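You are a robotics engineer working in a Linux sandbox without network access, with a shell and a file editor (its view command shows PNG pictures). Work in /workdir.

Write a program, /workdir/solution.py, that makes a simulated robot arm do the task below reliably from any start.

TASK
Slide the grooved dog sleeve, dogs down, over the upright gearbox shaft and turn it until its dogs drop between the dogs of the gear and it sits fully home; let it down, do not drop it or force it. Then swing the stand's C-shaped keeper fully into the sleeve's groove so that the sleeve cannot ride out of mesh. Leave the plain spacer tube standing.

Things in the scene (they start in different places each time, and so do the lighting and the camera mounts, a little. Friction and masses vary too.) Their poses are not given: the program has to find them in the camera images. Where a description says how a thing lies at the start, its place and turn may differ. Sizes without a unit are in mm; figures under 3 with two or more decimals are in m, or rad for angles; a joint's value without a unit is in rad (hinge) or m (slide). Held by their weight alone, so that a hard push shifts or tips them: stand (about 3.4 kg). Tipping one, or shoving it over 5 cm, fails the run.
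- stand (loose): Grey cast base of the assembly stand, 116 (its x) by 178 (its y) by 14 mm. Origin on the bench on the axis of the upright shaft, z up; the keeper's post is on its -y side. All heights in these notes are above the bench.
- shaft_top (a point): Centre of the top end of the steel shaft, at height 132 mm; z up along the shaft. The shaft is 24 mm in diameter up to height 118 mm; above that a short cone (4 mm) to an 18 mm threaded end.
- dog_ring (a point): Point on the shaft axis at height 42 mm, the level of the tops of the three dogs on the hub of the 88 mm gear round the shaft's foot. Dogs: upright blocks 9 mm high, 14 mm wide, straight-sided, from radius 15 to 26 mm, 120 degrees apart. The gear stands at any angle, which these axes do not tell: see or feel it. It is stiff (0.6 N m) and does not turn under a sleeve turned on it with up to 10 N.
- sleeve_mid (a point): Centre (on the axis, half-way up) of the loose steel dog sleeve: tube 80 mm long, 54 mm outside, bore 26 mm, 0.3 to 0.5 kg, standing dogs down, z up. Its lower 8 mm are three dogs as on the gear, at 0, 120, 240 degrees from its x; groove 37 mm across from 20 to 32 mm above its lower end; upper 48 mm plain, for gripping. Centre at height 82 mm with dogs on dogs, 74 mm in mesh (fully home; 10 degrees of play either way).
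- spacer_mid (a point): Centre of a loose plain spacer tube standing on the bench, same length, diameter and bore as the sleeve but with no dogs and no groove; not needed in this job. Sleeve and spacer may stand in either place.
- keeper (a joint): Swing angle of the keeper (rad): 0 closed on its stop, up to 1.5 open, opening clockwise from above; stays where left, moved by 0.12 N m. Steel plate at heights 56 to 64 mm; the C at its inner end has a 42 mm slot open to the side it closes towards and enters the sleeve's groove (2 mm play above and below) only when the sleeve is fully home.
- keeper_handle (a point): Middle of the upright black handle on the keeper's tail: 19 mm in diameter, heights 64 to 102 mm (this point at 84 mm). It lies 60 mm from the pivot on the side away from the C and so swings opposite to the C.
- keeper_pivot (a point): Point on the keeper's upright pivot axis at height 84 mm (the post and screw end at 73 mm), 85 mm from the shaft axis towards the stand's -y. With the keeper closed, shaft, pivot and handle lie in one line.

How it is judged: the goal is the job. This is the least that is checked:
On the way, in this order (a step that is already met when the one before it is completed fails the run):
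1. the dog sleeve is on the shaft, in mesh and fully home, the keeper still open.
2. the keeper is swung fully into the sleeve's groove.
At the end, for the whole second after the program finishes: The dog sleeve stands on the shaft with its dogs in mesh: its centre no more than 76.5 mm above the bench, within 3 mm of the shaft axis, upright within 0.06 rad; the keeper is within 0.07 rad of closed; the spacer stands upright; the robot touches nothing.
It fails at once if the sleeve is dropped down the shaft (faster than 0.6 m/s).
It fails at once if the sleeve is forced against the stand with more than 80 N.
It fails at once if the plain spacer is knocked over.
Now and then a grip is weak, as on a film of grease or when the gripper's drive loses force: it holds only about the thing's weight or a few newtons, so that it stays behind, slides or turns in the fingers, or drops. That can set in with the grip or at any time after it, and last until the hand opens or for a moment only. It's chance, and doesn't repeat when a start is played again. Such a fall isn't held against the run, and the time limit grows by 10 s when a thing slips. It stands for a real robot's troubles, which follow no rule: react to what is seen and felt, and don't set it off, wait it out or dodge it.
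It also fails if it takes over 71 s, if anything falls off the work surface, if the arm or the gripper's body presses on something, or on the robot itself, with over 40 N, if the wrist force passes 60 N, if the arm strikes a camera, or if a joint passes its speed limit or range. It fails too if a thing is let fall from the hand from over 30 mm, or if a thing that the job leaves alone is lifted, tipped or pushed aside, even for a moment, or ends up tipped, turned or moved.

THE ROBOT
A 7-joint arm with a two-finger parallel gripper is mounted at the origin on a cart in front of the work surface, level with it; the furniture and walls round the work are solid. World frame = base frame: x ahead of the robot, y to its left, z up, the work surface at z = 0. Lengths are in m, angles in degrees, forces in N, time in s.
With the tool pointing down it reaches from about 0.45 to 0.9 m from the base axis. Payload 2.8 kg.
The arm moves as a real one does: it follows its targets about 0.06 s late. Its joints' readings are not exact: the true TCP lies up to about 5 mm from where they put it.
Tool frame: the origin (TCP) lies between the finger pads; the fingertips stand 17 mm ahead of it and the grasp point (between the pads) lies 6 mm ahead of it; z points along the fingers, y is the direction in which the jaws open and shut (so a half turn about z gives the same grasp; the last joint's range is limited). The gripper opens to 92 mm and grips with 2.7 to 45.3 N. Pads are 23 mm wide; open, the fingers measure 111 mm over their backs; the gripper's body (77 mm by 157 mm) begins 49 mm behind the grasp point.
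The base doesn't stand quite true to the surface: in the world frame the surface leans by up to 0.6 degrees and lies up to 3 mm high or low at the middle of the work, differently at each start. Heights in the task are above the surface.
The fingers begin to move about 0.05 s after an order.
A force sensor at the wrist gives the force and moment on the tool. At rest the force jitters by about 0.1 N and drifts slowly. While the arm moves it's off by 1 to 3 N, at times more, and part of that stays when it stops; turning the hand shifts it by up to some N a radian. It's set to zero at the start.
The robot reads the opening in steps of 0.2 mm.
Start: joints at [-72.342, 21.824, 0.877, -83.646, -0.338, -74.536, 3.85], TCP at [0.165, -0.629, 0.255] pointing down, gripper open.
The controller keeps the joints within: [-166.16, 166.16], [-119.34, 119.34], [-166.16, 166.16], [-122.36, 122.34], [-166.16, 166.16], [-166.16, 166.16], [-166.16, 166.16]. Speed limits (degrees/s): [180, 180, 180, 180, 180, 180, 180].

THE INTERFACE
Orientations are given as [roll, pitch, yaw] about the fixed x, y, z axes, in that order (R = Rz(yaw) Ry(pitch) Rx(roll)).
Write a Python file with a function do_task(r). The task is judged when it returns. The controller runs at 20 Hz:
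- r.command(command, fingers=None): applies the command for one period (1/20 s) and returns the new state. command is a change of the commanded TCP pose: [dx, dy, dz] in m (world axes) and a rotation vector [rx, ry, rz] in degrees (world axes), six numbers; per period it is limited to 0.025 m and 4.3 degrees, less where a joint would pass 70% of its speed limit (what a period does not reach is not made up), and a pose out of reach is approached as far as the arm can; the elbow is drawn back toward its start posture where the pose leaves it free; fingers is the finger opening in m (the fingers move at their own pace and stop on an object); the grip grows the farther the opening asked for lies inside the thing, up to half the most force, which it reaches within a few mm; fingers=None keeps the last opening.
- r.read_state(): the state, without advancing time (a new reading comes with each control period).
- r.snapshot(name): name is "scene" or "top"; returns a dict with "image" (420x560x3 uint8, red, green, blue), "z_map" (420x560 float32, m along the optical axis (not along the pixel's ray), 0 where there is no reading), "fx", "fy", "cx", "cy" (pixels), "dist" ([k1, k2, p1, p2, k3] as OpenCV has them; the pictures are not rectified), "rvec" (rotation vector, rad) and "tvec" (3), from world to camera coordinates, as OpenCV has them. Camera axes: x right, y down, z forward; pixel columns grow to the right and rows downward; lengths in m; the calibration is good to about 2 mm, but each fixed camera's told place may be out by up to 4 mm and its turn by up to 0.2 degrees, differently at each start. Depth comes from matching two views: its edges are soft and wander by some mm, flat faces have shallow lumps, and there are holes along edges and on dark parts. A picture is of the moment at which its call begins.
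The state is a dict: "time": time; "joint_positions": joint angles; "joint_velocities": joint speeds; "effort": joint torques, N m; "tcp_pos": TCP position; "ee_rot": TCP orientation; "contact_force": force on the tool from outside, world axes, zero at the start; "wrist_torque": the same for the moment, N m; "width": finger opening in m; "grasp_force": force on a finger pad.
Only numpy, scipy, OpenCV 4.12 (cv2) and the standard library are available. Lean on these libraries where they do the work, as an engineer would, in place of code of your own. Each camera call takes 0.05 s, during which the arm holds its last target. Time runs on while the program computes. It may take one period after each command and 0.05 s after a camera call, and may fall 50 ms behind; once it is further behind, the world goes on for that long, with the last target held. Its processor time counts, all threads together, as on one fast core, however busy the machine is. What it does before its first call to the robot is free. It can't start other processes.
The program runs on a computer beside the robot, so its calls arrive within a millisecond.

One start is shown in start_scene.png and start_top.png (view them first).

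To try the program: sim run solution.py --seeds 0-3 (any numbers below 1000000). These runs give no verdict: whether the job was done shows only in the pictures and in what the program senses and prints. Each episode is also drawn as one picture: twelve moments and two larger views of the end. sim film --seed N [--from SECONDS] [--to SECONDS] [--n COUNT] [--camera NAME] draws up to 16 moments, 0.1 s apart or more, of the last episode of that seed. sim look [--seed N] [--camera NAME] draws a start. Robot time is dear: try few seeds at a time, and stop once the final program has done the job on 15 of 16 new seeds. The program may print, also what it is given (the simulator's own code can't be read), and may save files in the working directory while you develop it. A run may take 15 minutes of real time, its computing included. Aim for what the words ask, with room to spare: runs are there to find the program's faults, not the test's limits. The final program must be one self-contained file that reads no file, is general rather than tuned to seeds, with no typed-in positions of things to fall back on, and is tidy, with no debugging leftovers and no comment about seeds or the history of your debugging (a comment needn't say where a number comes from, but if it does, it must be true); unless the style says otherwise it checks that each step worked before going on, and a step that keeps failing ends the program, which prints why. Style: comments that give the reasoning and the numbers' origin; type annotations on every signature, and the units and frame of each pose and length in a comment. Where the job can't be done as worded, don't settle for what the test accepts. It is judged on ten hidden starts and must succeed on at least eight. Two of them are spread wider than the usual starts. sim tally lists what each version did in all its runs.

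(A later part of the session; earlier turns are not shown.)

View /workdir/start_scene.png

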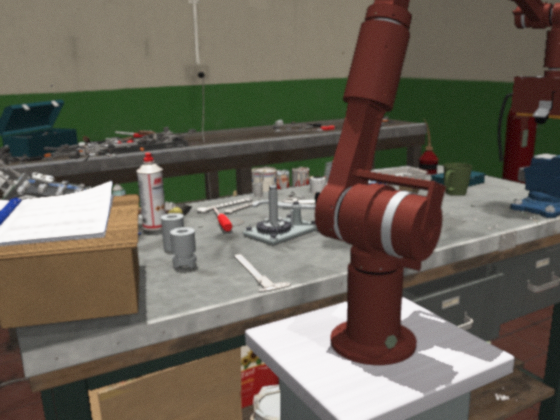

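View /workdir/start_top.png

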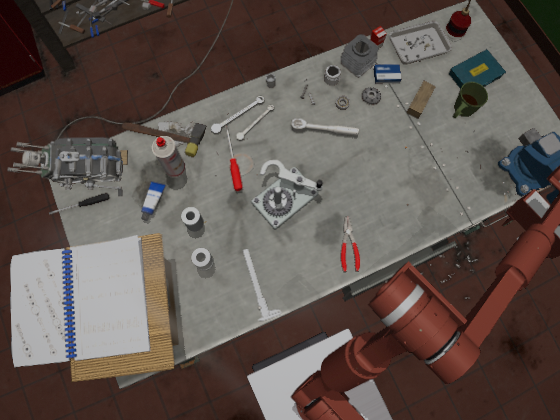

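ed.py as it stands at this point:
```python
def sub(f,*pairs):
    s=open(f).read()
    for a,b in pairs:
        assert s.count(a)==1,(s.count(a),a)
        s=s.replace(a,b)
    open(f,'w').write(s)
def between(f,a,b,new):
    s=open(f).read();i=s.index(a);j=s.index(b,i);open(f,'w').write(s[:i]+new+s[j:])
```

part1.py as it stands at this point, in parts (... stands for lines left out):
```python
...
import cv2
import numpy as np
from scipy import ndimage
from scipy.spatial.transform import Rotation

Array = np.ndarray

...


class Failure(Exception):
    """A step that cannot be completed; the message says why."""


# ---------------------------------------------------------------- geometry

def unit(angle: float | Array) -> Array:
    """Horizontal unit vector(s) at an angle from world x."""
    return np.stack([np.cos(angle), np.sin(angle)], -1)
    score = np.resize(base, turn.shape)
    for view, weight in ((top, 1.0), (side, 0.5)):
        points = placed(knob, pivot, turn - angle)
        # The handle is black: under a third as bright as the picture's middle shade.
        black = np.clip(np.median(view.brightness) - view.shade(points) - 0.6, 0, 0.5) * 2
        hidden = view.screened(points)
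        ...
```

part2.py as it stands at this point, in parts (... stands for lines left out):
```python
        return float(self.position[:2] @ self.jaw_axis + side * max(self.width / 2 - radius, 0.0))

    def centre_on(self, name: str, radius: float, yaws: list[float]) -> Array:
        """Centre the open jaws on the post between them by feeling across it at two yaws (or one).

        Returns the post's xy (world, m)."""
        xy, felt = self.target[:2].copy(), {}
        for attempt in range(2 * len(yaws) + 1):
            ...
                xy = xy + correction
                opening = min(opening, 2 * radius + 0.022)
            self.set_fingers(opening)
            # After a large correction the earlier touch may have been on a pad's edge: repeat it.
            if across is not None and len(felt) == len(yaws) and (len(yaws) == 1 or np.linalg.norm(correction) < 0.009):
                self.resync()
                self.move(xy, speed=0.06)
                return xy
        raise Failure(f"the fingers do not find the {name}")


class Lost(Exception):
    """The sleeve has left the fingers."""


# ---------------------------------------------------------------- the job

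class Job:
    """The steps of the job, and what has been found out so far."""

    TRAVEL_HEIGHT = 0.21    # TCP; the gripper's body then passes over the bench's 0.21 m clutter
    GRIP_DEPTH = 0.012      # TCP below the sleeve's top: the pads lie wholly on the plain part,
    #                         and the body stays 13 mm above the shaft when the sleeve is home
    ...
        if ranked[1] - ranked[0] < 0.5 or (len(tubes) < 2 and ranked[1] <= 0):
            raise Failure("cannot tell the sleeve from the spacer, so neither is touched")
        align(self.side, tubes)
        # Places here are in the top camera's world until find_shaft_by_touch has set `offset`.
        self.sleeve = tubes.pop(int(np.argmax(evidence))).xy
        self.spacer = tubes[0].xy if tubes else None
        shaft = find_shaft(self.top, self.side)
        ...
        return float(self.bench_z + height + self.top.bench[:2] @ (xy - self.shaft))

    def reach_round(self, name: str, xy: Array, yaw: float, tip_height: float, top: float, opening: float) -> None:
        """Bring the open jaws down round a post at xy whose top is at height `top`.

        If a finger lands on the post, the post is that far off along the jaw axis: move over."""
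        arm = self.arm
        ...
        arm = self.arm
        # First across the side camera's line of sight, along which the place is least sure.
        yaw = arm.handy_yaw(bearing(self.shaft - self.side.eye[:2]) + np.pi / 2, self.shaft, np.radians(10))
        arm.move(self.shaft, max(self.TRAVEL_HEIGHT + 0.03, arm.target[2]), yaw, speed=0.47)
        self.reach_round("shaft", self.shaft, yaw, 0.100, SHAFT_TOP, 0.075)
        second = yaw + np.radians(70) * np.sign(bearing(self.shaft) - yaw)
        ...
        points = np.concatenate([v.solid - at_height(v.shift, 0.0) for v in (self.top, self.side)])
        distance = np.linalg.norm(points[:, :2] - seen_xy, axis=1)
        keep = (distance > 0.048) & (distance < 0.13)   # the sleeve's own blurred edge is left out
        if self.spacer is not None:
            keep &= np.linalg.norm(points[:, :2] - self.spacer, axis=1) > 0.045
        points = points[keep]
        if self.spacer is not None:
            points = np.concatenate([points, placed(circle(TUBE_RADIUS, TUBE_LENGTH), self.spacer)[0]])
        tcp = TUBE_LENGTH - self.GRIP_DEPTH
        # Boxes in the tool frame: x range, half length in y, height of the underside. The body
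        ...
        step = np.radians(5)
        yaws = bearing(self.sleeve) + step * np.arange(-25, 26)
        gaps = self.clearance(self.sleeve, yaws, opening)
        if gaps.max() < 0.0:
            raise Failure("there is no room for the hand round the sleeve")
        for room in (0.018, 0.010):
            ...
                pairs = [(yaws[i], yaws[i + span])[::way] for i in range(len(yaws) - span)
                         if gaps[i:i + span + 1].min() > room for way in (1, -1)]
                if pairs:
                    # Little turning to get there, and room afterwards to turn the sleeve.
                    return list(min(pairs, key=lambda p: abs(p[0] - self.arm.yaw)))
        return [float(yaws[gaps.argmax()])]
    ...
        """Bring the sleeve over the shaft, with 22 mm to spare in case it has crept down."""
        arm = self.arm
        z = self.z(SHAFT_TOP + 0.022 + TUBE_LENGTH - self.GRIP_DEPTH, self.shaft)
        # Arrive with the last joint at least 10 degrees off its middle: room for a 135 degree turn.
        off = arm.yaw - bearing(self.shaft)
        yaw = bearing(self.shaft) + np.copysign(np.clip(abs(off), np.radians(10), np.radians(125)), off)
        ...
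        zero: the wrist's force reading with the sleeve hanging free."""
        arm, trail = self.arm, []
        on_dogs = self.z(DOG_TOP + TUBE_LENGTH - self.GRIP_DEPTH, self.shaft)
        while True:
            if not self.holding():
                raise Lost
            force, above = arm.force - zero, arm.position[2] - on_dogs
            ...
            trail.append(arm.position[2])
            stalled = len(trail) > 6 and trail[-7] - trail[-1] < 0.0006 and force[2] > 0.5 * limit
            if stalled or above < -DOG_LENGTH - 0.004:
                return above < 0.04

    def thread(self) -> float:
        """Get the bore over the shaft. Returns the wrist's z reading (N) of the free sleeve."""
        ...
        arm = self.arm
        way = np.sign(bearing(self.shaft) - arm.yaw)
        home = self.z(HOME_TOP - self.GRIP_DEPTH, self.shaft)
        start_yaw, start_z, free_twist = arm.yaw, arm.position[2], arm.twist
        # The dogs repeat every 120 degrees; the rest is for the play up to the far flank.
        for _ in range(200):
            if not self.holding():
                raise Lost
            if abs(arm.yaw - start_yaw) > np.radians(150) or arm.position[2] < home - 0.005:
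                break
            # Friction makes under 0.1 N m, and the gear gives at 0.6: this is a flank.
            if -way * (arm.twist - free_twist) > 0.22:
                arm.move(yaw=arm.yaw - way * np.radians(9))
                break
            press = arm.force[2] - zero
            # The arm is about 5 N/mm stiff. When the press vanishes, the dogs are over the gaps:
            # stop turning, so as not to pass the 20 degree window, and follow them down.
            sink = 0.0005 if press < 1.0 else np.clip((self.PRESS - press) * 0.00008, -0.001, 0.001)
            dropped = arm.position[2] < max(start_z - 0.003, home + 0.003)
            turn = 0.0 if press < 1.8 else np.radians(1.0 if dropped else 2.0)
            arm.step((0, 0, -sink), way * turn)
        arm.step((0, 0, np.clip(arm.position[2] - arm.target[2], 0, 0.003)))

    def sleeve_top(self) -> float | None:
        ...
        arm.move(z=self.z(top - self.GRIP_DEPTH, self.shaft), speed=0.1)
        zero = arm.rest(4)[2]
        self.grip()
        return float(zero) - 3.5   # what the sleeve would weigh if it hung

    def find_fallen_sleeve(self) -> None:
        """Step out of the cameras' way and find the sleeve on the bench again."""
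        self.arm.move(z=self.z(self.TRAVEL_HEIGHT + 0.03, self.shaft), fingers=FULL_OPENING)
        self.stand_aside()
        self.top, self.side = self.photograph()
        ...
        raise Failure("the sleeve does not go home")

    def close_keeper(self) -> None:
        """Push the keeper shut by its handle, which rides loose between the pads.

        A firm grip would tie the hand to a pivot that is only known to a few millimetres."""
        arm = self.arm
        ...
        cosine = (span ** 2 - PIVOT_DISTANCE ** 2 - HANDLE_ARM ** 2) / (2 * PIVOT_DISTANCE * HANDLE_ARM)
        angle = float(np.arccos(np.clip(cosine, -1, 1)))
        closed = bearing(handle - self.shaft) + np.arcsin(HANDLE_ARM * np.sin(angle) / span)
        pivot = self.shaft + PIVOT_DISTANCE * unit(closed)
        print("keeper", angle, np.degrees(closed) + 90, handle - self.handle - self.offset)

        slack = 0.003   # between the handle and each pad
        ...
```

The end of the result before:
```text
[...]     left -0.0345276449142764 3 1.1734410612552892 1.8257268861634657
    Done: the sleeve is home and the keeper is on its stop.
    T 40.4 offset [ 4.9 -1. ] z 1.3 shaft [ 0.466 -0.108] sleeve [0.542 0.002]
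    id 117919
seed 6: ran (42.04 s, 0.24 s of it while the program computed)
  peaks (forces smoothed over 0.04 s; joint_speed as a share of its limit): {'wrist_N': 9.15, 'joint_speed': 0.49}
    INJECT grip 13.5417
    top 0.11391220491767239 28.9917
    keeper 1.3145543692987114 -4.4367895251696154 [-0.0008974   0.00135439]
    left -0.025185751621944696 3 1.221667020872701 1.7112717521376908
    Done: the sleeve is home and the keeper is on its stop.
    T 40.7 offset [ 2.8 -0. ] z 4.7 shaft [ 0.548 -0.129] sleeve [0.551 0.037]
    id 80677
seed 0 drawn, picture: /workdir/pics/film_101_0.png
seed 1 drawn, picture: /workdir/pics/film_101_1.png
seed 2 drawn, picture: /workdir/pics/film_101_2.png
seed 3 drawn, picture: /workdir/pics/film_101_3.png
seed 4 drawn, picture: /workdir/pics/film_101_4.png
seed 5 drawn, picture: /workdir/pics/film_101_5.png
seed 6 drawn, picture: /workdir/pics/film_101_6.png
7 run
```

View /workdir/pics/film_101_1.png

View /workdir/pics/film_101_2.png

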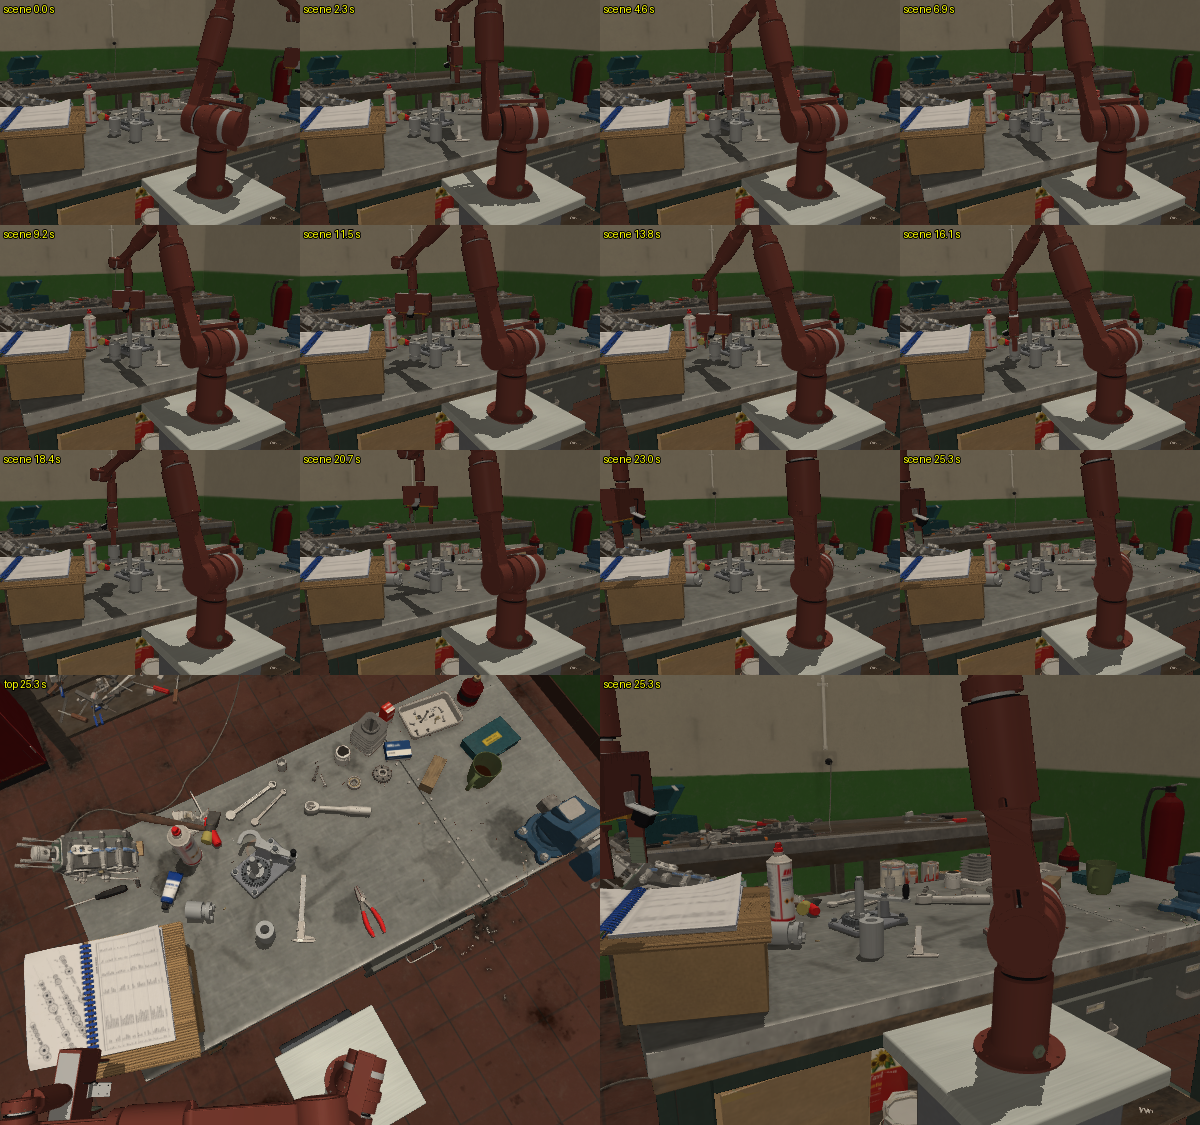

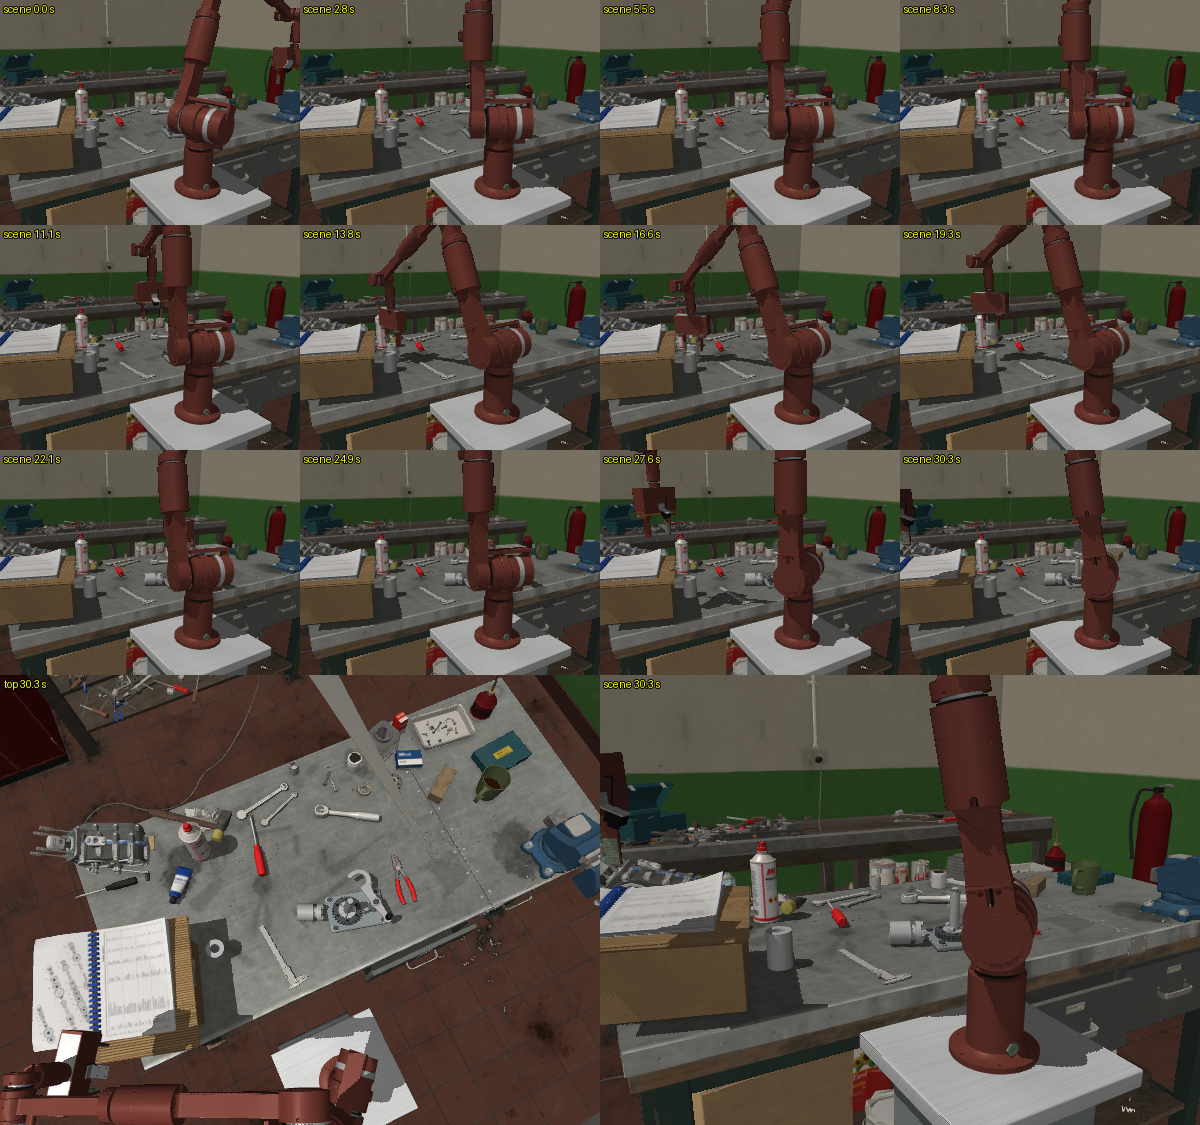

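```bash
cd /workdir; python3 - <<'E'
from ed import *
import re
s=open('part1.py').read()
s=''.join(l for l in s.splitlines(True) if 'DBG' not in l).rstrip()+'\n\n'
s=s.replace("from scipy.spatial.transform import Rotation\n","")
t=open('part2.py').read()
t=''.join(l for l in t.splitlines(True) if not re.match(r'\s*print\("(top|keeper|left)"',l))
open('solution.py','w').write(s+t)
f='solution.py'
sub(f,
('''class Lost(Exception):
    """The sleeve has left the fingers."""


''',''),
('''the message says why."""
''','''the message says why."""


class Lost(Exception):
    """The sleeve has left the fingers."""
'''),
("        # The handle is black: under a third as bright as the picture's middle shade.","        # The handle is black: the evidence is full at a third of the picture's middle brightness."),
("    TRAVEL_HEIGHT = 0.21    # TCP; the gripper's body then passes over the bench's 0.21 m clutter","    TRAVEL_HEIGHT = 0.24    # TCP; the fingertips then pass over the bench's 0.21 m high clutter"),
("max(self.TRAVEL_HEIGHT + 0.03, arm.target[2])","max(self.TRAVEL_HEIGHT, arm.target[2])"),
("self.z(self.TRAVEL_HEIGHT + 0.03, self.shaft)","self.z(self.TRAVEL_HEIGHT, self.shaft)"),
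("if gaps.max() < 0.0:","if gaps.max() < -0.008:   # the depth's soft edges make things look about that much bigger"),
("        while True:\n            if not self.holding():","        for _ in range(200):\n            if not self.holding():"),
("                return above < 0.04\n","                break\n        return bool(arm.position[2] - on_dogs < 0.04)\n"),
("start_yaw, start_z, free_twist = arm.yaw, arm.position[2], arm.twist","start_yaw, start_z, twists = arm.yaw, arm.position[2], []"),
('''            # Friction makes under 0.1 N m, and the gear gives at 0.6: this is a flank.
            if -way * (arm.twist - free_twist) > 0.22:
                arm.move(yaw=arm.yaw - way * np.radians(9))
''','''            # Friction makes under 0.1 N m and the gear gives at 0.6, so 0.18 more than usual is a
            # flank. Back off to the middle of the play, where the sleeve settles freely.
            twists.append(arm.twist)
            if -way * (arm.twist - np.median(twists)) > 0.18:
                arm.move(yaw=arm.yaw - way * np.radians(9))
'''),
("The arm is about 5 N/mm stiff. When the press vanishes, the dogs are over the gaps:\n            # stop turning, so as not to pass the 20 degree window, and follow them down.","When the press vanishes, the dogs are over the gaps: stop turning, so as not to pass\n            # the 20 degree window, and follow them down. The gain suits an arm of 5 to 10 N/mm."),
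("        arm.step((0, 0, np.clip(arm.position[2] - arm.target[2], 0, 0.003)))","        arm.step((0, 0, np.clip(arm.position[2] - arm.target[2], 0, 0.003)))   # ease the press"),
("# Little turning to get there, and room afterwards to turn the sleeve.","# Of the widest pairs, the one that takes the least turning to get to."),
("# Arrive with the last joint at least 10 degrees off its middle: room for a 135 degree turn.","# Arrive with the last joint at least 10 degrees off its middle: room for a 150 degree turn."),
('''        if self.spacer is not None:
            points = np.concatenate([points, placed(circle(TUBE_RADIUS, TUBE_LENGTH), self.spacer)[0]])
''','''        # The known posts are added from their measures, as the depth shows them poorly.
        posts = [(SHAFT_RADIUS, SHAFT_TOP, self.shaft - self.offset), (HANDLE_RADIUS, HANDLE_TOP, self.handle),
                 (TUBE_RADIUS, TUBE_LENGTH, self.spacer)]
        points = np.concatenate([points, *(placed(circle(radius, height), xy)[0]
                                           for radius, height, xy in posts if xy is not None)])
'''),
('''        # Places here are in the top camera's world until find_shaft_by_touch has set `offset`.
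''','''        # Places are xy (m) as the top camera has them; adding `offset` gives them as the arm has
        # them. Only `shaft` changes over to the arm's xy, once it has been felt.
'''),
('''        """Push the keeper shut by its handle, which rides loose between the pads.
''','''        """Push the keeper shut by its handle, which rides loose between the pads, and check it.
'''),
('''        pivot = self.shaft + PIVOT_DISTANCE * unit(closed)
''','''        pivot = self.shaft + PIVOT_DISTANCE * unit(closed)   # `closed`: the shut handle's bearing
'''),
('''        """Centre the open jaws on the post between them by feeling across it at two yaws (or one).

        Returns the post's xy (world, m)."""''','''        """Centre the open jaws on the post between them by feeling across it at two yaws (or one).

        radius: the post's (m). Returns its xy (world, m)."""'''),
('''            if across is not None and len(felt) == len(yaws) and (len(yaws) == 1 or np.linalg.norm(correction) < 0.009):
''','''            if across is None or len(felt) < len(yaws):
                continue
            if len(yaws) == 1 or np.linalg.norm(correction) < 0.009:
'''),
('''            # After a large correction the earlier touch may have been on a pad's edge: repeat it.
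            if across is None or len(felt) < len(yaws):
                continue
''','''            if across is None or len(felt) < len(yaws):
                continue
            # After a large correction the earlier touch may have been on a pad's edge: repeat it.
'''),
('''        return float(zero) - 3.5   # what the sleeve would weigh if it hung''','''        return float(zero) - 3.9   # less the weight of a sleeve of middling mass, as if it hung'''),
('''        """Bring the open jaws down round a post at xy whose top is at height `top`.
''','''        """Bring the jaws, `opening` (m) wide, down round a post at xy (the arm's world, m).

        top, tip_height: heights (m) of the post's top and of the fingertips at the end.'''+"\n"),
)
s=open(f).read().replace("at the end.\n\n        If a finger","at the end.\n        If a finger");open(f,'w').write(s)
E
cat solution.py; awk 'length>115' solution.py | wc -l
```

```bash
cd /workdir; cat > t3.py <<'E'
from solution import *
import solution,lib,types
for i,d in enumerate(lib.load()):
    class R:
        k={'top':0,'scene':0}
        def read_state(s): return d['state']
        def snapshot(s,n): return d[n][np.random.randint(4)]
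    Job.stand_aside=lambda s:None
    try: j=Job(R())
    except Failure as e: print(i,e);continue
    o=[]
    for k in range(2):
        j.arm.yaw=-.8;y=j.grip_yaws(.08);g=j.clearance(j.sleeve,np.array(y),.08)
        o.append('%s %s %s'%(j.sleeve.round(2),np.degrees(y).round(),(g*1e3).round()));j.sleeve,j.spacer=j.spacer,j.sleeve
    print(i,*o,sep=' | ')
E
python3 t3.py
```

```text
"""Put the dog sleeve on the gearbox shaft, mesh its dogs and close the keeper.

The cameras find the parts to within some millimetres and tell the sleeve from the spacer.
That is too coarse for a bore with 1 mm of play, so the fingers then feel out the shaft and
the sleeve in the arm's own coordinates, and every contact is made under force control.

Conventions, unless a comment says otherwise: lengths in m, forces in N, angles in rad.
"xy" is a place in the world (base) frame; a "height" is above the bench; a "z" is a world
coordinate as the arm reads it. A "yaw" is the turn of the downward-pointing tool about world z.
"""
from __future__ import annotations

from dataclasses import dataclass
from typing import Any, Callable

import cv2
import numpy as np
from scipy import ndimage

Array = np.ndarray

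# The parts, from the task's description (m; heights above the bench).
TUBE_RADIUS, BORE_RADIUS, TUBE_LENGTH = 0.027, 0.013, 0.080
SHAFT_RADIUS, TIP_RADIUS, SHAFT_TOP = 0.012, 0.009, 0.132
DOG_TOP, DOG_LENGTH = 0.042, 0.008
HOME_TOP = DOG_TOP - DOG_LENGTH + TUBE_LENGTH   # height of the meshed sleeve's top face
PIVOT_DISTANCE, HANDLE_ARM = 0.085, 0.060
HANDLE_RADIUS, HANDLE_TOP, KEEPER_TOP = 0.0095, 0.102, 0.064
KEEPER_OPEN, KEEPER_SHUT = 1.5, 0.07            # rad: its widest angle; what counts as closed

# The robot, from its description (m; tool frame).
FINGERTIP = 0.017        # fingertips ahead of the TCP
BODY_BEHIND = 0.043      # the gripper's body begins this far behind the TCP
FULL_OPENING = 0.092
PERIOD = 0.05            # s


class Failure(Exception):
    """A step that cannot be completed; the message says why."""


class Lost(Exception):
    """The sleeve has left the fingers."""


# ---------------------------------------------------------------- geometry

def unit(angle: float | Array) -> Array:
    """Horizontal unit vector(s) at an angle from world x."""
    return np.stack([np.cos(angle), np.sin(angle)], -1)


def bearing(vector: Array) -> float:
    """Angle of a horizontal vector from world x."""
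    return float(np.arctan2(vector[1], vector[0]))


def wrap(angle: float, period: float = 2 * np.pi) -> float:
    """The equivalent angle that is nearest to zero."""
    return (angle + period / 2) % period - period / 2


def at_height(xy: Array, height: float | Array) -> Array:
    """Points (..., 3) from places (..., 2) and their height."""
    xy = np.asarray(xy, float)
    return np.concatenate([xy, np.broadcast_to(height, xy.shape[:-1])[..., None]], -1)


def circle(radius: float, height: float, count: int = 24) -> Array:
    """Points (count, 3) on a level circle about the origin."""
    return at_height(radius * unit(np.arange(count) * 2 * np.pi / count), height)


def square_grid(centre: Array, reach: float, step: float) -> Array:
    """Places (n, 2) on a square grid within +-reach of a centre."""
    ticks = np.arange(-reach, reach + step / 2, step)
    return centre + np.stack(np.meshgrid(ticks, ticks), -1).reshape(-1, 2)


def placed(points: Array, xy: Array, turn: float | Array = 0.0) -> Array:
    """A model's points (m, 3) set at n places and turns about z; returns (n, m, 3), world."""
    cos, sin = np.cos(turn)[..., None], np.sin(turn)[..., None]
    xy = np.atleast_2d(xy)
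    x = xy[:, :1] + cos * points[:, 0] - sin * points[:, 1]
    y = xy[:, 1:] + sin * points[:, 0] + cos * points[:, 1]
    return np.stack([x, y, np.broadcast_to(points[:, 2], x.shape)], -1)


# ---------------------------------------------------------------- seeing

class View:
    """One camera's averaged pictures. Points are given as (world x, world y, height), in m."""

    def __init__(self, shots: list[dict[str, Any]]) -> None:
        shot = shots[0]
        self.matrix = np.array([[shot["fx"], 0, shot["cx"]], [0, shot["fy"], shot["cy"]], [0, 0, 1]])
        self.dist, self.rvec, self.tvec = shot["dist"], shot["rvec"], shot["tvec"]
        self.rotation = cv2.Rodrigues(self.rvec)[0]
        self.eye = -self.rotation.T @ self.tvec   # camera centre, world
        # In the logarithm of brightness a contrast does not depend on the lighting.
        self.brightness = np.log(np.mean([s["image"] for s in shots], axis=(0, 3)) + 5)
        depths = np.array([s["z_map"] for s in shots])
        count = (depths > 0).sum(0)
        self.depth = np.where(2 * count >= len(shots), depths.sum(0) / np.maximum(count, 1), np.nan)

        rows, cols = np.indices(self.depth.shape)
        pixels = np.stack([cols, rows], -1).reshape(-1, 1, 2).astype(float)
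        rays = at_height(cv2.undistortPoints(pixels, self.matrix, self.dist)[:, 0], 1.0)
        cloud = (rays * self.depth.reshape(-1, 1) - self.tvec) @ self.rotation
        # Across a soft edge the depth ramps between two surfaces and shows points in mid-air.
        steady = np.hypot(*np.gradient(self.depth)).ravel() < 0.015
        # The arm reaches to 0.9 m, and nothing that matters stands higher than 0.3 m.
        near = (np.hypot(cloud[:, 0], cloud[:, 1]) < 0.95) & (cloud[:, 0] > 0.25) & (cloud[:, 2] < 0.3)
        cloud, steady = cloud[near], steady[near]
        self.bench = self._fit_bench(cloud)
        cloud[:, 2] -= at_height(cloud[:, :2], 1.0) @ self.bench
        self.cloud, self.solid = cloud, cloud[steady]
        self.shift = np.zeros(2)   # where this camera sees things, less where the top one does

    @staticmethod
    def _fit_bench(cloud: Array) -> Array:
        """The bench as z = a x + b y + c. Each camera gets its own, which absorbs its tilt."""
        points, bench = cloud[::3], np.zeros(3)
        basis = at_height(points[:, :2], 1.0)
        for band in (0.025, 0.012, 0.008, 0.006, 0.006):
            inside = np.abs(basis @ bench - points[:, 2]) < band
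            if inside.sum() > 500:
                bench = np.linalg.lstsq(basis[inside], points[inside, 2], rcond=None)[0]
        return bench

    def _sample(self, picture: Array, points: Array, order: int) -> tuple[Array, Array]:
        """A picture's values at the points, and the points' own depths along the optical axis."""
        world = points.reshape(-1, 3).copy()
        world[:, :2] += self.shift
        world[:, 2] += at_height(world[:, :2], 1.0) @ self.bench
        pixels = cv2.projectPoints(world, self.rvec, self.tvec, self.matrix, self.dist)[0][:, 0]
        values = ndimage.map_coordinates(picture, pixels.T[::-1], order=order, mode="nearest")
        depths = world @ self.rotation[2] + self.tvec[2]
        return values.reshape(points.shape[:-1]), depths.reshape(points.shape[:-1])

    def shade(self, points: Array) -> Array:
        """Log brightness at the points."""
        return self._sample(self.brightness, points, 1)[0]

    def beyond(self, points: Array) -> Array:
        """How far (m) behind each point the seen surface lies: negative if it is hidden."""
        seen, own = self._sample(self.depth, points, 0)
        return seen - own

    def screened(self, points: Array) -> Array:
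        """Whether something much nearer covers each point or comes within its depthless edge."""
        nearest = ndimage.minimum_filter(np.nan_to_num(self.depth, nan=np.inf), 13)
        seen, own = self._sample(nearest, points, 0)
        return seen < own - 0.25

    def surface(self, points: Array, tolerance: float = 0.012) -> Array:
        """Mean evidence for a surface at the points: 1 seen, -1 seen through, 0 hidden."""
        gap = self.beyond(points) / tolerance
        return np.nan_to_num(np.exp(-gap ** 2) - np.clip(gap - 1.5, 0, 1)).mean(-1)

    def contrast(self, light: Array, dark: Array) -> Array:
        """Mean evidence (-1 to 1) that each point of a pair is lighter than its partner.

        It saturates, so that the edge of a shadow weighs no more than a part's own edge."""
        return np.tanh((self.shade(light) - self.shade(dark)) / 0.3).mean(-1)

    def disc(self, xy: Array, radius: float, height: float) -> Array:
        """Evidence for a light level disc at each place (negative for a dark one)."""
        return self.contrast(placed(circle(radius - 0.002, height), xy),
                             placed(circle(radius + 0.002, height), xy))

    def wall(self, xy: Array, radius: float, heights: Array, spread: Array) -> Array:
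        """Points on the side of upright cylinders that faces this camera.

        spread: angles from the line of sight. Returns (places, heights * spread, 3)."""
        model = np.concatenate([at_height(radius * unit(spread), h) for h in heights])
        sight = self.eye[:2] - np.atleast_2d(xy)
        return placed(model, xy, np.arctan2(sight[:, 1], sight[:, 0]))


def climb(score: Callable[[Array], Array], xy: Array, reach: float) -> tuple[Array, float]:
    """The best place within reach of xy, and its score, by a coarse and a fine grid."""
    for span, step in ((reach, 0.002), (0.0015, 0.0005)):
        places = square_grid(xy, span, step)
        values = score(places)
        xy = places[values.argmax()]
    return xy, float(values.max())


def candidates(views: list[View], low: float, high: float) -> Array:
    """Places (n, 2), 8 mm apart, where something is seen between two heights."""
    points = np.concatenate([view.cloud - at_height(view.shift, 0.0) for view in views])
    points = points[(points[:, 2] > low) & (points[:, 2] < high)]
    cells = np.unique(np.round(points[:, :2] / 0.008), axis=0)
    return cells * 0.008


def peaks(score: Callable[[Array], Array], places: Array, count: int) -> list[Array]:
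    """The best few places, no two of them on the same object."""
    values, found = score(places), []
    for _ in range(count):
        found.append(places[values.argmax()])
        values[np.linalg.norm(places - found[-1], axis=1) < 0.05] = -np.inf
    return found


def clear_around(view: View, xy: Array, radius: float, height: float) -> Array:
    """Evidence (0 to 1) that the camera sees past a circle about each place."""
    return (view.beyond(placed(circle(radius, height, 12), xy)) > 0.02).mean(-1)


def stands_free(side: View, xy: Array, radius: float, height: float) -> Array:
    """Evidence (0 to 1) that a post seen from the side is no piece of something larger.

    Left of it, right of it and over it there must be nothing at the same distance."""
    def gap_at(points: Array) -> Array:
        gap = side.beyond(points)
        return 1.0 - ((gap > -0.06) & (gap < 0.05)).mean(-1)

    levels = height - np.array([0.01, 0.02, 0.03])
    left, right = (gap_at(side.wall(xy, radius + 0.016, levels, np.array([way]))) for way in (np.pi / 2, -np.pi / 2))
    over = gap_at(side.wall(xy, 0.0, height + np.array([0.025, 0.035]), np.zeros(1)))
    return left * right * over


def tube_wall(side: View, xy: Array) -> Array:
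    """Depth evidence for the plain upper part of a tube, seen from the side."""
    wall = side.wall(xy, TUBE_RADIUS, np.array([0.04, 0.055, 0.07]), np.linspace(-0.6, 0.6, 4))
    return side.surface(wall) * stands_free(side, xy, TUBE_RADIUS, TUBE_LENGTH)


def tube_face(view: View, xy: Array) -> Array:
    """Colour evidence for a tube's top face: a light ring round a dark bore."""
    return (view.disc(xy, TUBE_RADIUS, TUBE_LENGTH) - view.disc(xy, BORE_RADIUS, TUBE_LENGTH)) / 2


@dataclass
class Tube:
    """An upright tube as the two cameras see it."""
    xy: Array          # world, m, from the top camera where that sees it
    side_xy: Array     # world, m, from the side camera
    top_score: float   # about 0.85 in clear view
    side_score: float  # about 1.3 in clear view

    @property
    def in_top(self) -> bool:
        return self.top_score > 0.4

    @property
    def in_side(self) -> bool:
        return self.side_score > 0.9


def find_tubes(top: View, side: View) -> list[Tube]:
    """The upright tubes, two at most: depth proposes places and the colour edges refine them."""
    def outline(xy: Array) -> Array:
        face = top.surface(placed(circle(0.020, TUBE_LENGTH - 0.004, 12), xy))
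        return (face * clear_around(top, xy, 0.045, 0.06)
                + tube_wall(side, xy))

    tubes: list[Tube] = []
    for rough in peaks(outline, candidates([top, side], 0.06, 0.09), 5):
        # The two cameras' depths can disagree by 20 mm, so each is fitted by itself.
        xy, top_score = climb(lambda p: tube_face(top, p), rough, 0.024)
        side_xy, side_score = climb(lambda p: tube_wall(side, p) + tube_face(side, p), rough, 0.024)
        tube = Tube(xy, side_xy, top_score, side_score)
        if not tube.in_top:
            tube.xy = side_xy
        if (tube.in_top or tube.in_side) and all(np.linalg.norm(tube.xy - t.xy) > 0.04 for t in tubes):
            tubes.append(tube)
    return sorted(tubes, key=lambda t: -t.top_score - t.side_score)[:2]


def grooved(top: View, side: View, tube: Tube) -> float:
    """Evidence that a tube is the sleeve (positive) and not the spacer (negative)."""
    # From the side a plain wall has one shade from top to bottom; groove and dogs break that.
    heights = np.arange(0.005, 0.0341, 0.002)
    spread = np.linspace(-1.0, 1.0, 21)
    wall = side.wall(tube.side_xy, TUBE_RADIUS, heights, spread).reshape(len(heights), len(spread), 3)
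    in_view = np.all(side.beyond(wall) > -0.025, axis=0)
    from_side = 0.0
    if in_view.any():
        variation = np.median(side.shade(wall).std(0)[in_view])
        from_side = np.clip(np.log(variation / 0.035), -1, 1) * min(1.0, in_view.sum() / 10)
    # From above, the groove's lower flank (20 mm up) shows as a light arc across the dark wall.
    from_top = 0.0
    if tube.in_top:
        spread = np.linspace(-0.7, 0.7, 15)
        wall = top.wall(tube.xy, TUBE_RADIUS, np.array([0.048, 0.025, 0.010]), spread)
        above, arc, below = top.shade(wall).reshape(3, -1)
        from_top = np.clip((np.mean(arc - (above + below) / 2) - 0.03) / 0.08, -1, 1)
    return float(from_side + 0.7 * from_top)


def align(side: View, tubes: list[Tube]) -> None:
    """Bring the side camera into agreement with the top one on the tubes that both see."""
    shifts = [t.side_xy - t.xy for t in tubes if t.in_top and t.in_side]
    if shifts:
        side.shift = np.mean(shifts, axis=0)
    for tube in tubes:
        if not tube.in_top:
            tube.xy = tube.side_xy - side.shift


def find_shaft(top: View, side: View) -> Array | None:
    """The shaft's xy (world, m), or None if neither camera sees it."""
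    gear = circle(0.036, 0.028, 12)   # the gear's top face, height as measured by the top camera

    def from_top(xy: Array) -> Array:
        tip = top.surface(placed(circle(0.004, SHAFT_TOP - 0.005, 4), xy), 0.025)
        return (tip + top.surface(placed(gear, xy))) * clear_around(top, xy, 0.03, 0.11)

    def from_side(xy: Array) -> Array:
        # Blurred into the background, so thin a post reads as far away as its own axis.
        wall = side.wall(xy, 0.003, np.arange(0.055, 0.116, 0.01), np.array([-1.3, 0.0, 1.3]))
        return side.surface(wall) * stands_free(side, xy, SHAFT_RADIUS, SHAFT_TOP)

    def top_edges(xy: Array) -> Array:
< truncated lines 319-623 >
....bench_z = contact - FINGERTIP - SHAFT_TOP

    def clearance(self, seen_xy: Array, yaws: Array, opening: float) -> Array:
        """Least gap (m) between the hand, gripping at seen_xy (camera's world), and its neighbours."""
        points = np.concatenate([v.solid - at_height(v.shift, 0.0) for v in (self.top, self.side)])
        distance = np.linalg.norm(points[:, :2] - seen_xy, axis=1)
        keep = (distance > 0.048) & (distance < 0.13)   # the sleeve's own blurred edge is left out
        if self.spacer is not None:
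            keep &= np.linalg.norm(points[:, :2] - self.spacer, axis=1) > 0.045
        points = points[keep]
        # The known posts are added from their measures, as the depth shows them poorly.
        posts = [(SHAFT_RADIUS, SHAFT_TOP, self.shaft - self.offset), (HANDLE_RADIUS, HANDLE_TOP, self.handle),
                 (TUBE_RADIUS, TUBE_LENGTH, self.spacer)]
        points = np.concatenate([points, *(placed(circle(radius, height), xy)[0]
                                           for radius, height, xy in posts if xy is not None)])
        tcp = TUBE_LENGTH - self.GRIP_DEPTH
        # Boxes in the tool frame: x range, half length in y, height of the underside. The body
        # is taken wider than stated on -x, where the pictures show a bracket.
        boxes = [(-0.012, 0.012, opening / 2 + 0.010, tcp - FINGERTIP),
                 (-0.055, 0.039, 0.079, tcp + BODY_BEHIND - 0.007)]
        gaps = np.full(len(yaws), 0.05)
        for back, front, half, underside in boxes:
            tall = points[points[:, 2] > underside - 0.008] - at_height(seen_xy, 0.0)
            if len(tall) >= 5:
                local = placed(tall, np.zeros(2), -yaws)
                dx = np.abs(local[..., 0] - (back + front) / 2) - (front - back) / 2
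                dy = np.abs(local[..., 1]) - half
                # The third nearest point, so that a stray one does not decide.
                gaps = np.minimum(gaps, np.sort(np.maximum(dx, dy), axis=1)[:, 2])
        return gaps

    def grip_yaws(self, opening: float) -> list[float]:
        """Yaws at which to feel for the sleeve: two, up to 70 degrees apart, where there is room."""
        step = np.radians(5)
        yaws = bearing(self.sleeve) + step * np.arange(-25, 26)
        gaps = self.clearance(self.sleeve, yaws, opening)
        if gaps.max() < -0.008:   # the depth's soft edges make things look about that much bigger
            raise Failure("there is no room for the hand round the sleeve")
        for room in (0.018, 0.010):
            for span in range(14, 6, -1):
                pairs = [(yaws[i], yaws[i + span])[::way] for i in range(len(yaws) - span)
                         if gaps[i:i + span + 1].min() > room for way in (1, -1)]
                if pairs:
                    # Of the widest pairs, the one that takes the least turning to get to.
                    return list(min(pairs, key=lambda p: abs(p[0] - self.arm.yaw)))
        return [float(yaws[gaps.argmax()])]

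    def holding(self) -> bool:
        """Whether the fingers still stand on the sleeve's 54 mm."""
        return self.arm.width > 2 * TUBE_RADIUS - 0.004

    def grip(self) -> None:
        """Close on the sleeve."""
        self.arm.set_fingers(2 * TUBE_RADIUS + 0.001)
        self.arm.rest(4, fingers=self.GRIP)
        if not self.holding():
            raise Lost

    def pick_up(self) -> None:
        """Take the sleeve from the bench, centred in the hand, and check that it comes along."""
        arm, opening = self.arm, 0.080
        xy, yaws = self.sleeve + self.offset, self.grip_yaws(opening)
        arm.move(z=max(arm.target[2], self.z(self.TRAVEL_HEIGHT, xy)), fingers=opening)
        grip_height = TUBE_LENGTH - self.GRIP_DEPTH
        self.reach_round("sleeve", xy, yaws[0], grip_height - FINGERTIP, TUBE_LENGTH, opening)
        for _ in range(4):
            xy = arm.centre_on("sleeve", TUBE_RADIUS, yaws)
            unloaded = arm.rest(4)[2]
            self.grip()
            # Threading loads the grip with up to 9 N, so it must bear that against the bench;
            # then the sleeve's weight (2.9 to 4.9 N) must come up with the hand.
            if arm.touch_down(self.z(grip_height - 0.006, xy), 0.012, force=9.0) is not None:
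                arm.move(z=self.z(grip_height + 0.008, xy), speed=0.05)
                if unloaded - arm.rest(5)[2] > 2.3 and self.holding():
                    return
            print("the grip is weak; gripping again")
            arm.set_fingers(opening - 0.006)
            arm.move(z=self.z(grip_height, xy), speed=0.06)
            yaws = [arm.yaw]
        raise Failure("the sleeve keeps slipping out of the fingers")

    def carry(self) -> None:
        """Bring the sleeve over the shaft, with 22 mm to spare in case it has crept down."""
        arm = self.arm
        z = self.z(SHAFT_TOP + 0.022 + TUBE_LENGTH - self.GRIP_DEPTH, self.shaft)
        # Arrive with the last joint at least 10 degrees off its middle: room for a 150 degree turn.
        off = arm.yaw - bearing(self.shaft)
        yaw = bearing(self.shaft) + np.copysign(np.clip(abs(off), np.radians(10), np.radians(125)), off)
        if (arm.move(z=z, speed=0.3, until=lambda: not self.holding())
                or arm.move(self.shaft, yaw=yaw, speed=0.35, until=lambda: not self.holding())):
            raise Lost

    def slide_down(self, zero: Array) -> bool:
        """Lower the sleeve, yielding sideways, until it rests. True if it got down the shaft.

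        zero: the wrist's force reading with the sleeve hanging free."""
        arm, trail = self.arm, []
        on_dogs = self.z(DOG_TOP + TUBE_LENGTH - self.GRIP_DEPTH, self.shaft)
        for _ in range(200):
            if not self.holding():
                raise Lost
            force, above = arm.force - zero, arm.position[2] - on_dogs
            # The bore meets the shaft's tip 82 mm above the dogs and is past the cone at 64 mm.
            speed = 0.04 if above > 0.062 else 0.07 if above > 0.016 else 0.02 if above > 0.004 else 0.011
            limit = 9.0 if above > 0.016 else self.PRESS
            sink = speed * PERIOD * np.clip(1 - force[2] / limit, -0.5, 1)
            # The arm is about 3 N/mm stiff sideways, so 0.12 mm/N frees a third of a load a period.
            sideways = np.sign(force[:2]) * np.clip(np.abs(force[:2]) - 1.0, 0, 6) * 0.00012
            arm.step((*sideways, -sink))
            trail.append(arm.position[2])
            stalled = len(trail) > 6 and trail[-7] - trail[-1] < 0.0006 and force[2] > 0.5 * limit
            if stalled or above < -DOG_LENGTH - 0.004:
                break
        return bool(arm.position[2] - on_dogs < 0.04)

    def thread(self) -> float:
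        """Get the bore over the shaft. Returns the wrist's z reading (N) of the free sleeve."""
        arm = self.arm
        # The tip's cone catches 4 mm of error; if the sleeve lands on the tip, try round about.
        for miss in [np.zeros(2), *circle(0.005, 0.0, 6)[:, :2], *circle(0.010, 0.0, 9)[:, :2]]:
            arm.move(self.shaft + miss, speed=0.05)
            zero = arm.rest(5)
            if self.slide_down(zero):
                return float(zero[2])
            print("the sleeve landed on the shaft's tip; trying beside")
            arm.move(z=arm.position[2] + 0.011, speed=0.08)
        raise Failure("the sleeve does not go over the shaft")

    def mesh(self, zero: float) -> None:
        """Turn the sleeve, lightly pressed, until its dogs have dropped and meet the gear's flanks.

        zero: the wrist's z reading (N) when nothing presses. The result is checked afterwards."""
        arm = self.arm
        way = np.sign(bearing(self.shaft) - arm.yaw)
        home = self.z(HOME_TOP - self.GRIP_DEPTH, self.shaft)
        start_yaw, start_z, twists = arm.yaw, arm.position[2], []
        # The dogs repeat every 120 degrees; the rest is for the play up to the far flank.
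        for _ in range(200):
            if not self.holding():
                raise Lost
            if abs(arm.yaw - start_yaw) > np.radians(150) or arm.position[2] < home - 0.005:
                break
            # Friction makes under 0.1 N m and the gear gives at 0.6, so 0.18 more than usual is a
            # flank. Back off to the middle of the play, where the sleeve settles freely.
            twists.append(arm.twist)
            if -way * (arm.twist - np.median(twists)) > 0.18:
                arm.move(yaw=arm.yaw - way * np.radians(9))
                break
            press = arm.force[2] - zero
            # When the press vanishes, the dogs are over the gaps: stop turning, so as not to pass
            # the 20 degree window, and follow them down. The gain suits an arm of 5 to 10 N/mm.
            sink = 0.0005 if press < 1.0 else np.clip((self.PRESS - press) * 0.00008, -0.001, 0.001)
            dropped = arm.position[2] < max(start_z - 0.003, home + 0.003)
            turn = 0.0 if press < 1.8 else np.radians(1.0 if dropped else 2.0)
            arm.step((0, 0, -sink), way * turn)
        arm.step((0, 0, np.clip(arm.position[2] - arm.target[2], 0, 0.003)))   # ease the press

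    def sleeve_top(self) -> float | None:
        """Let go, and feel for the sleeve's top face beside the shaft. Returns its height (m)."""
        arm = self.arm
        arm.set_fingers(0.072)
        above = self.z(DOG_TOP + TUBE_LENGTH + FINGERTIP + 0.007, self.shaft)
        arm.move(z=max(arm.target[2], above), speed=0.2)
        arm.move(self.shaft, above, speed=0.1)
        arm.set_fingers(0.034)   # clear of the shaft, and still over the sleeve's face
        contact = arm.touch_down(self.z(HOME_TOP + FINGERTIP - 0.007, self.shaft), 0.025)
        return None if contact is None else contact - self.z(FINGERTIP, self.shaft)

    def regrip_on_shaft(self, top: float) -> float:
        """Grip the sleeve on the shaft, its top at that height. Returns the unpressed z force (N)."""
        arm = self.arm
        arm.set_fingers(0.072)
        off = arm.yaw - bearing(self.shaft)
        arm.move(yaw=bearing(self.shaft) + np.copysign(max(abs(off), np.radians(10)), off))
        arm.move(z=self.z(top - self.GRIP_DEPTH, self.shaft), speed=0.1)
        zero = arm.rest(4)[2]
        self.grip()
        return float(zero) - 3.9   # less the weight of a sleeve of middling mass, as if it hung

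    def find_fallen_sleeve(self) -> None:
        """Step out of the cameras' way and find the sleeve on the bench again."""
        self.arm.move(z=self.z(self.TRAVEL_HEIGHT, self.shaft), fingers=FULL_OPENING)
        self.stand_aside()
        self.top, self.side = self.photograph()
        tubes = find_tubes(self.top, self.side)
        align(self.side, tubes)
        for tube in tubes:
            is_spacer = self.spacer is not None and np.linalg.norm(tube.xy - self.spacer) < 0.03
            if not is_spacer and grooved(self.top, self.side, tube) > 0:
                self.sleeve = tube.xy
                return
        raise Failure("the fallen sleeve does not stand on its dogs")

    def fit_sleeve(self) -> None:
        """Bring the sleeve fully home, starting over from wherever a weak grip leaves it."""
        top: float | None = None
        for _ in range(5):
            try:
                if top is None:
                    self.pick_up()
                    self.carry()
                    self.mesh(self.thread())
                else:
                    self.mesh(self.regrip_on_shaft(top))
            except Lost:
                print("the sleeve slipped out of the fingers")
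            near_shaft = np.linalg.norm(self.arm.position[:2] - self.shaft) < 0.02
            top = self.sleeve_top() if near_shaft else None
            if top is None:
                self.find_fallen_sleeve()
            elif top < HOME_TOP + 0.003:   # on the dogs it stands 8 mm higher
                return
        raise Failure("the sleeve does not go home")

    def close_keeper(self) -> None:
        """Push the keeper shut by its handle, which rides loose between the pads, and check it.

        A firm grip would tie the hand to a pivot that is only known to a few millimetres."""
        arm = self.arm
        arm.move(z=self.z(SHAFT_TOP + FINGERTIP + 0.012, self.shaft), speed=0.2)
        # The handle's distance from the shaft varies little, its bearing more: feel that first.
        handle = self.handle + self.offset
        yaw = arm.handy_yaw(bearing(handle - self.shaft), handle, np.radians(49))
        # The fingertips pass 7 mm over the pivot's screw.
        self.reach_round("keeper's handle", handle, yaw, 0.080, HANDLE_TOP, 0.080)
        handle = arm.centre_on("keeper's handle", HANDLE_RADIUS, [yaw, yaw - np.radians(50)])

        # Shaft, pivot and handle make a triangle of known sides; the keeper opens clockwise.
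        span = np.linalg.norm(handle - self.shaft)
        cosine = (span ** 2 - PIVOT_DISTANCE ** 2 - HANDLE_ARM ** 2) / (2 * PIVOT_DISTANCE * HANDLE_ARM)
        angle = float(np.arccos(np.clip(cosine, -1, 1)))
        closed = bearing(handle - self.shaft) + np.arcsin(HANDLE_ARM * np.sin(angle) / span)
        pivot = self.shaft + PIVOT_DISTANCE * unit(closed)   # `closed`: the shut handle's bearing

        slack = 0.003   # between the handle and each pad
        arm.move(yaw=arm.yaw + wrap(closed - angle - arm.yaw, np.pi), fingers=2 * (HANDLE_RADIUS + slack))
        # The keeper swings with 2 N and the whole stand slides with about 4, so the stop shows
        # only as a small lasting rise of the pad force. Short of the expected stop it must last longer.
        swinging, risen = [], 0
        while risen < (3 if angle < 0 else 8) and angle > -0.25:
            turn = 0.035 if angle > 0.1 and not risen else 0.010   # rad a period; slowly onto the stop
            angle -= turn
            arm.step((*(pivot + HANDLE_ARM * unit(closed - angle) - arm.target[:2]), 0.0), turn)
            if len(swinging) >= 8 and arm.pad_force > np.median(swinging) + 0.3:
                risen += 1
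            elif arm.pad_force > 0.3:
                swinging.append(arm.pad_force)
                risen = 0
        handle = arm.position[:2] - (arm.width / 2 - HANDLE_RADIUS) * unit(closed - angle + np.pi / 2)
        left = wrap(closed - bearing(handle - pivot))
        arm.move(handle, speed=0.05, fingers=0.05)
        arm.move(z=self.z(self.TRAVEL_HEIGHT, handle), speed=0.3)
        if not risen:
            raise Failure("the keeper's stop was not felt")
        if left > KEEPER_SHUT:
            raise Failure(f"the keeper is blocked {left:.2f} rad short of closed")


def do_task(r: Any) -> None:
    """Do the job, or print why it could not be done."""
    try:
        job = Job(r)
        job.find_shaft_by_touch()
        job.fit_sleeve()
        job.close_keeper()
    except Failure as reason:
        print(f"Stopped: {reason}.")
    else:
        print("Done: the sleeve is home and the keeper is on its stop.")
1
```

```text
0 | [0.58 0.08] [ -47. -117.] [41. 33.] | [0.47 0.02] [ -47. -117.] [40. 50.]
1 | [0.59 0.11] [-20.  20.] [22. 20.] | [0.43 0.18] [ 52. 102.] [11. 13.]
2 | [0.72 0.08] [-4. 56.] [18. 20.] | [ 0.54 -0.02] [ -47. -117.] [48. 50.]
3 | [0.58 0.17] [96.] [11.] | [0.52 0.11] [-23.  47.] [18. 43.]
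4 | [0.47 0.15] [53. 98.] [18. 21.] | [0.59 0.03] [ -47. -117.] [50. 50.]
5 | [0.44 0.12] [-45.  25.] [50. 50.] | [0.64 0.11] [ -45. -115.] [42. 31.]
6 | [0.48 0.1 ] [ -43. -113.] [50. 50.] | [0.71 0.05] [-1. 69.] [19. 26.]
7 | [0.63 0.12] [ -39. -109.] [28. 22.] | [0.54 0.09] [ -45. -115.] [27. 30.]
8 | [0.59 0.08] [ -47. -117.] [27. 50.] | [0.66 0.15] [-17. -87.] [26. 22.]
9 | [0.55 0.04] [ -46. -116.] [50. 50.] | [ 0.7  -0.03] [ -47. -117.] [50. 50.]
10 | [0.51 0.09] [ -45. -115.] [29. 50.] | [0.69 0.14] [-44.  26.] [21. 27.]
11 | [ 0.59 -0.04] [ -44. -114.] [50. 50.] | [0.48 0.1 ] [-48.  22.] [50. 50.]
12 | [0.46 0.15] [ 33. 103.] [18. 26.] | [0.64 0.02] [ -44. -114.] [50. 50.]
13 | [0.57 0.03] [ -47. -117.] [34. 50.] | [0.69 0.15] [-48.  22.] [23. 30.]
14 | [0.46 0.08] [ -45. -115.] [50. 50.] | [0.71 0.13] [-40.  20.] [18. 21.]
15 | [ 0.7 -0. ] [ -45. -115.] [50. 50.] | [0.6  0.18] [116.] [10.]
16 | [0.67 0.14] [-44.  26.] [29. 43.] | [0.54 0.03] [ -47. -117.] [50. 50.]
17 | [0.6  0.06] [ -44. -114.] [50. 50.] | [0.48 0.12] [-46.  24.] [22. 29.]
18 neither camera sees the shaft
19 | [0.44 0.2 ] [69.] [16.] | [0.53 0.03] [ -47. -117.] [50. 50.]
20 | [0.55 0.11] [-39.  31.] [19. 27.] | [0.48 0.01] [ -44. -114.] [48. 50.]
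21 | [0.56 0.16] [ 66. 116.] [12. 10.] | [0.57 0.01] [ -49. -119.] [19. 50.]
22 | [0.52 0.06] [ -48. -118.] [50. 50.] | [0.42 0.21] [76.] [10.]
23 | [0.53 0.05] [ -45. -115.] [50. 50.] | [0.66 0.17] [-71.  -6.] [23. 20.]
24 | [0.69 0.13] [-45.  25.] [26. 42.] | [0.55 0.13] [ 38. 108.] [22. 40.]
25 | [0.42 0.06] [ -47. -117.] [50. 32.] | [0.6  0.09] [ -47. -117.] [50. 50.]
26 | [0.43 0.04] [ -45. -115.] [50. 50.] | [0.57 0.05] [ -45. -115.] [50. 50.]
27 | [0.6  0.02] [ -43. -113.] [50. 50.] | [0.44 0.06] [ -48. -118.] [50. 50.]
28 | [0.51 0.09] [ -45. -115.] [50. 50.] | [0.65 0.15] [-72.  -2.] [27. 22.]
29 | [0.6  0.13] [ 58. 128.] [18. 32.] | [0.49 0.18] [76.] [18.]
30 | [0.54 0.  ] [ -45. -115.] [44. 50.] | [0.71 0.09] [-13.  37.] [20. 22.]
31 | [0.67 0.17] [-66.   4.] [32. 21.] | [0.53 0.02] [ -48. -118.] [50. 50.]
32 | [0.55 0.04] [ -46. -116.] [50. 50.] | [0.64 0.15] [-22. -87.] [25. 22.]
33 | [0.58 0.03] [ -47. -117.] [50. 50.] | [0.48 0.15] [ 47. 102.] [19. 19.]
34 | [0.48 0.06] [ -43. -113.] [50. 50.] | [0.65 0.1 ] [ -46. -116.] [34. 25.]
35 | [0.47 0.18] [76.] [26.] | [0.69 0.04] [-27.  43.] [19. 50.]
```

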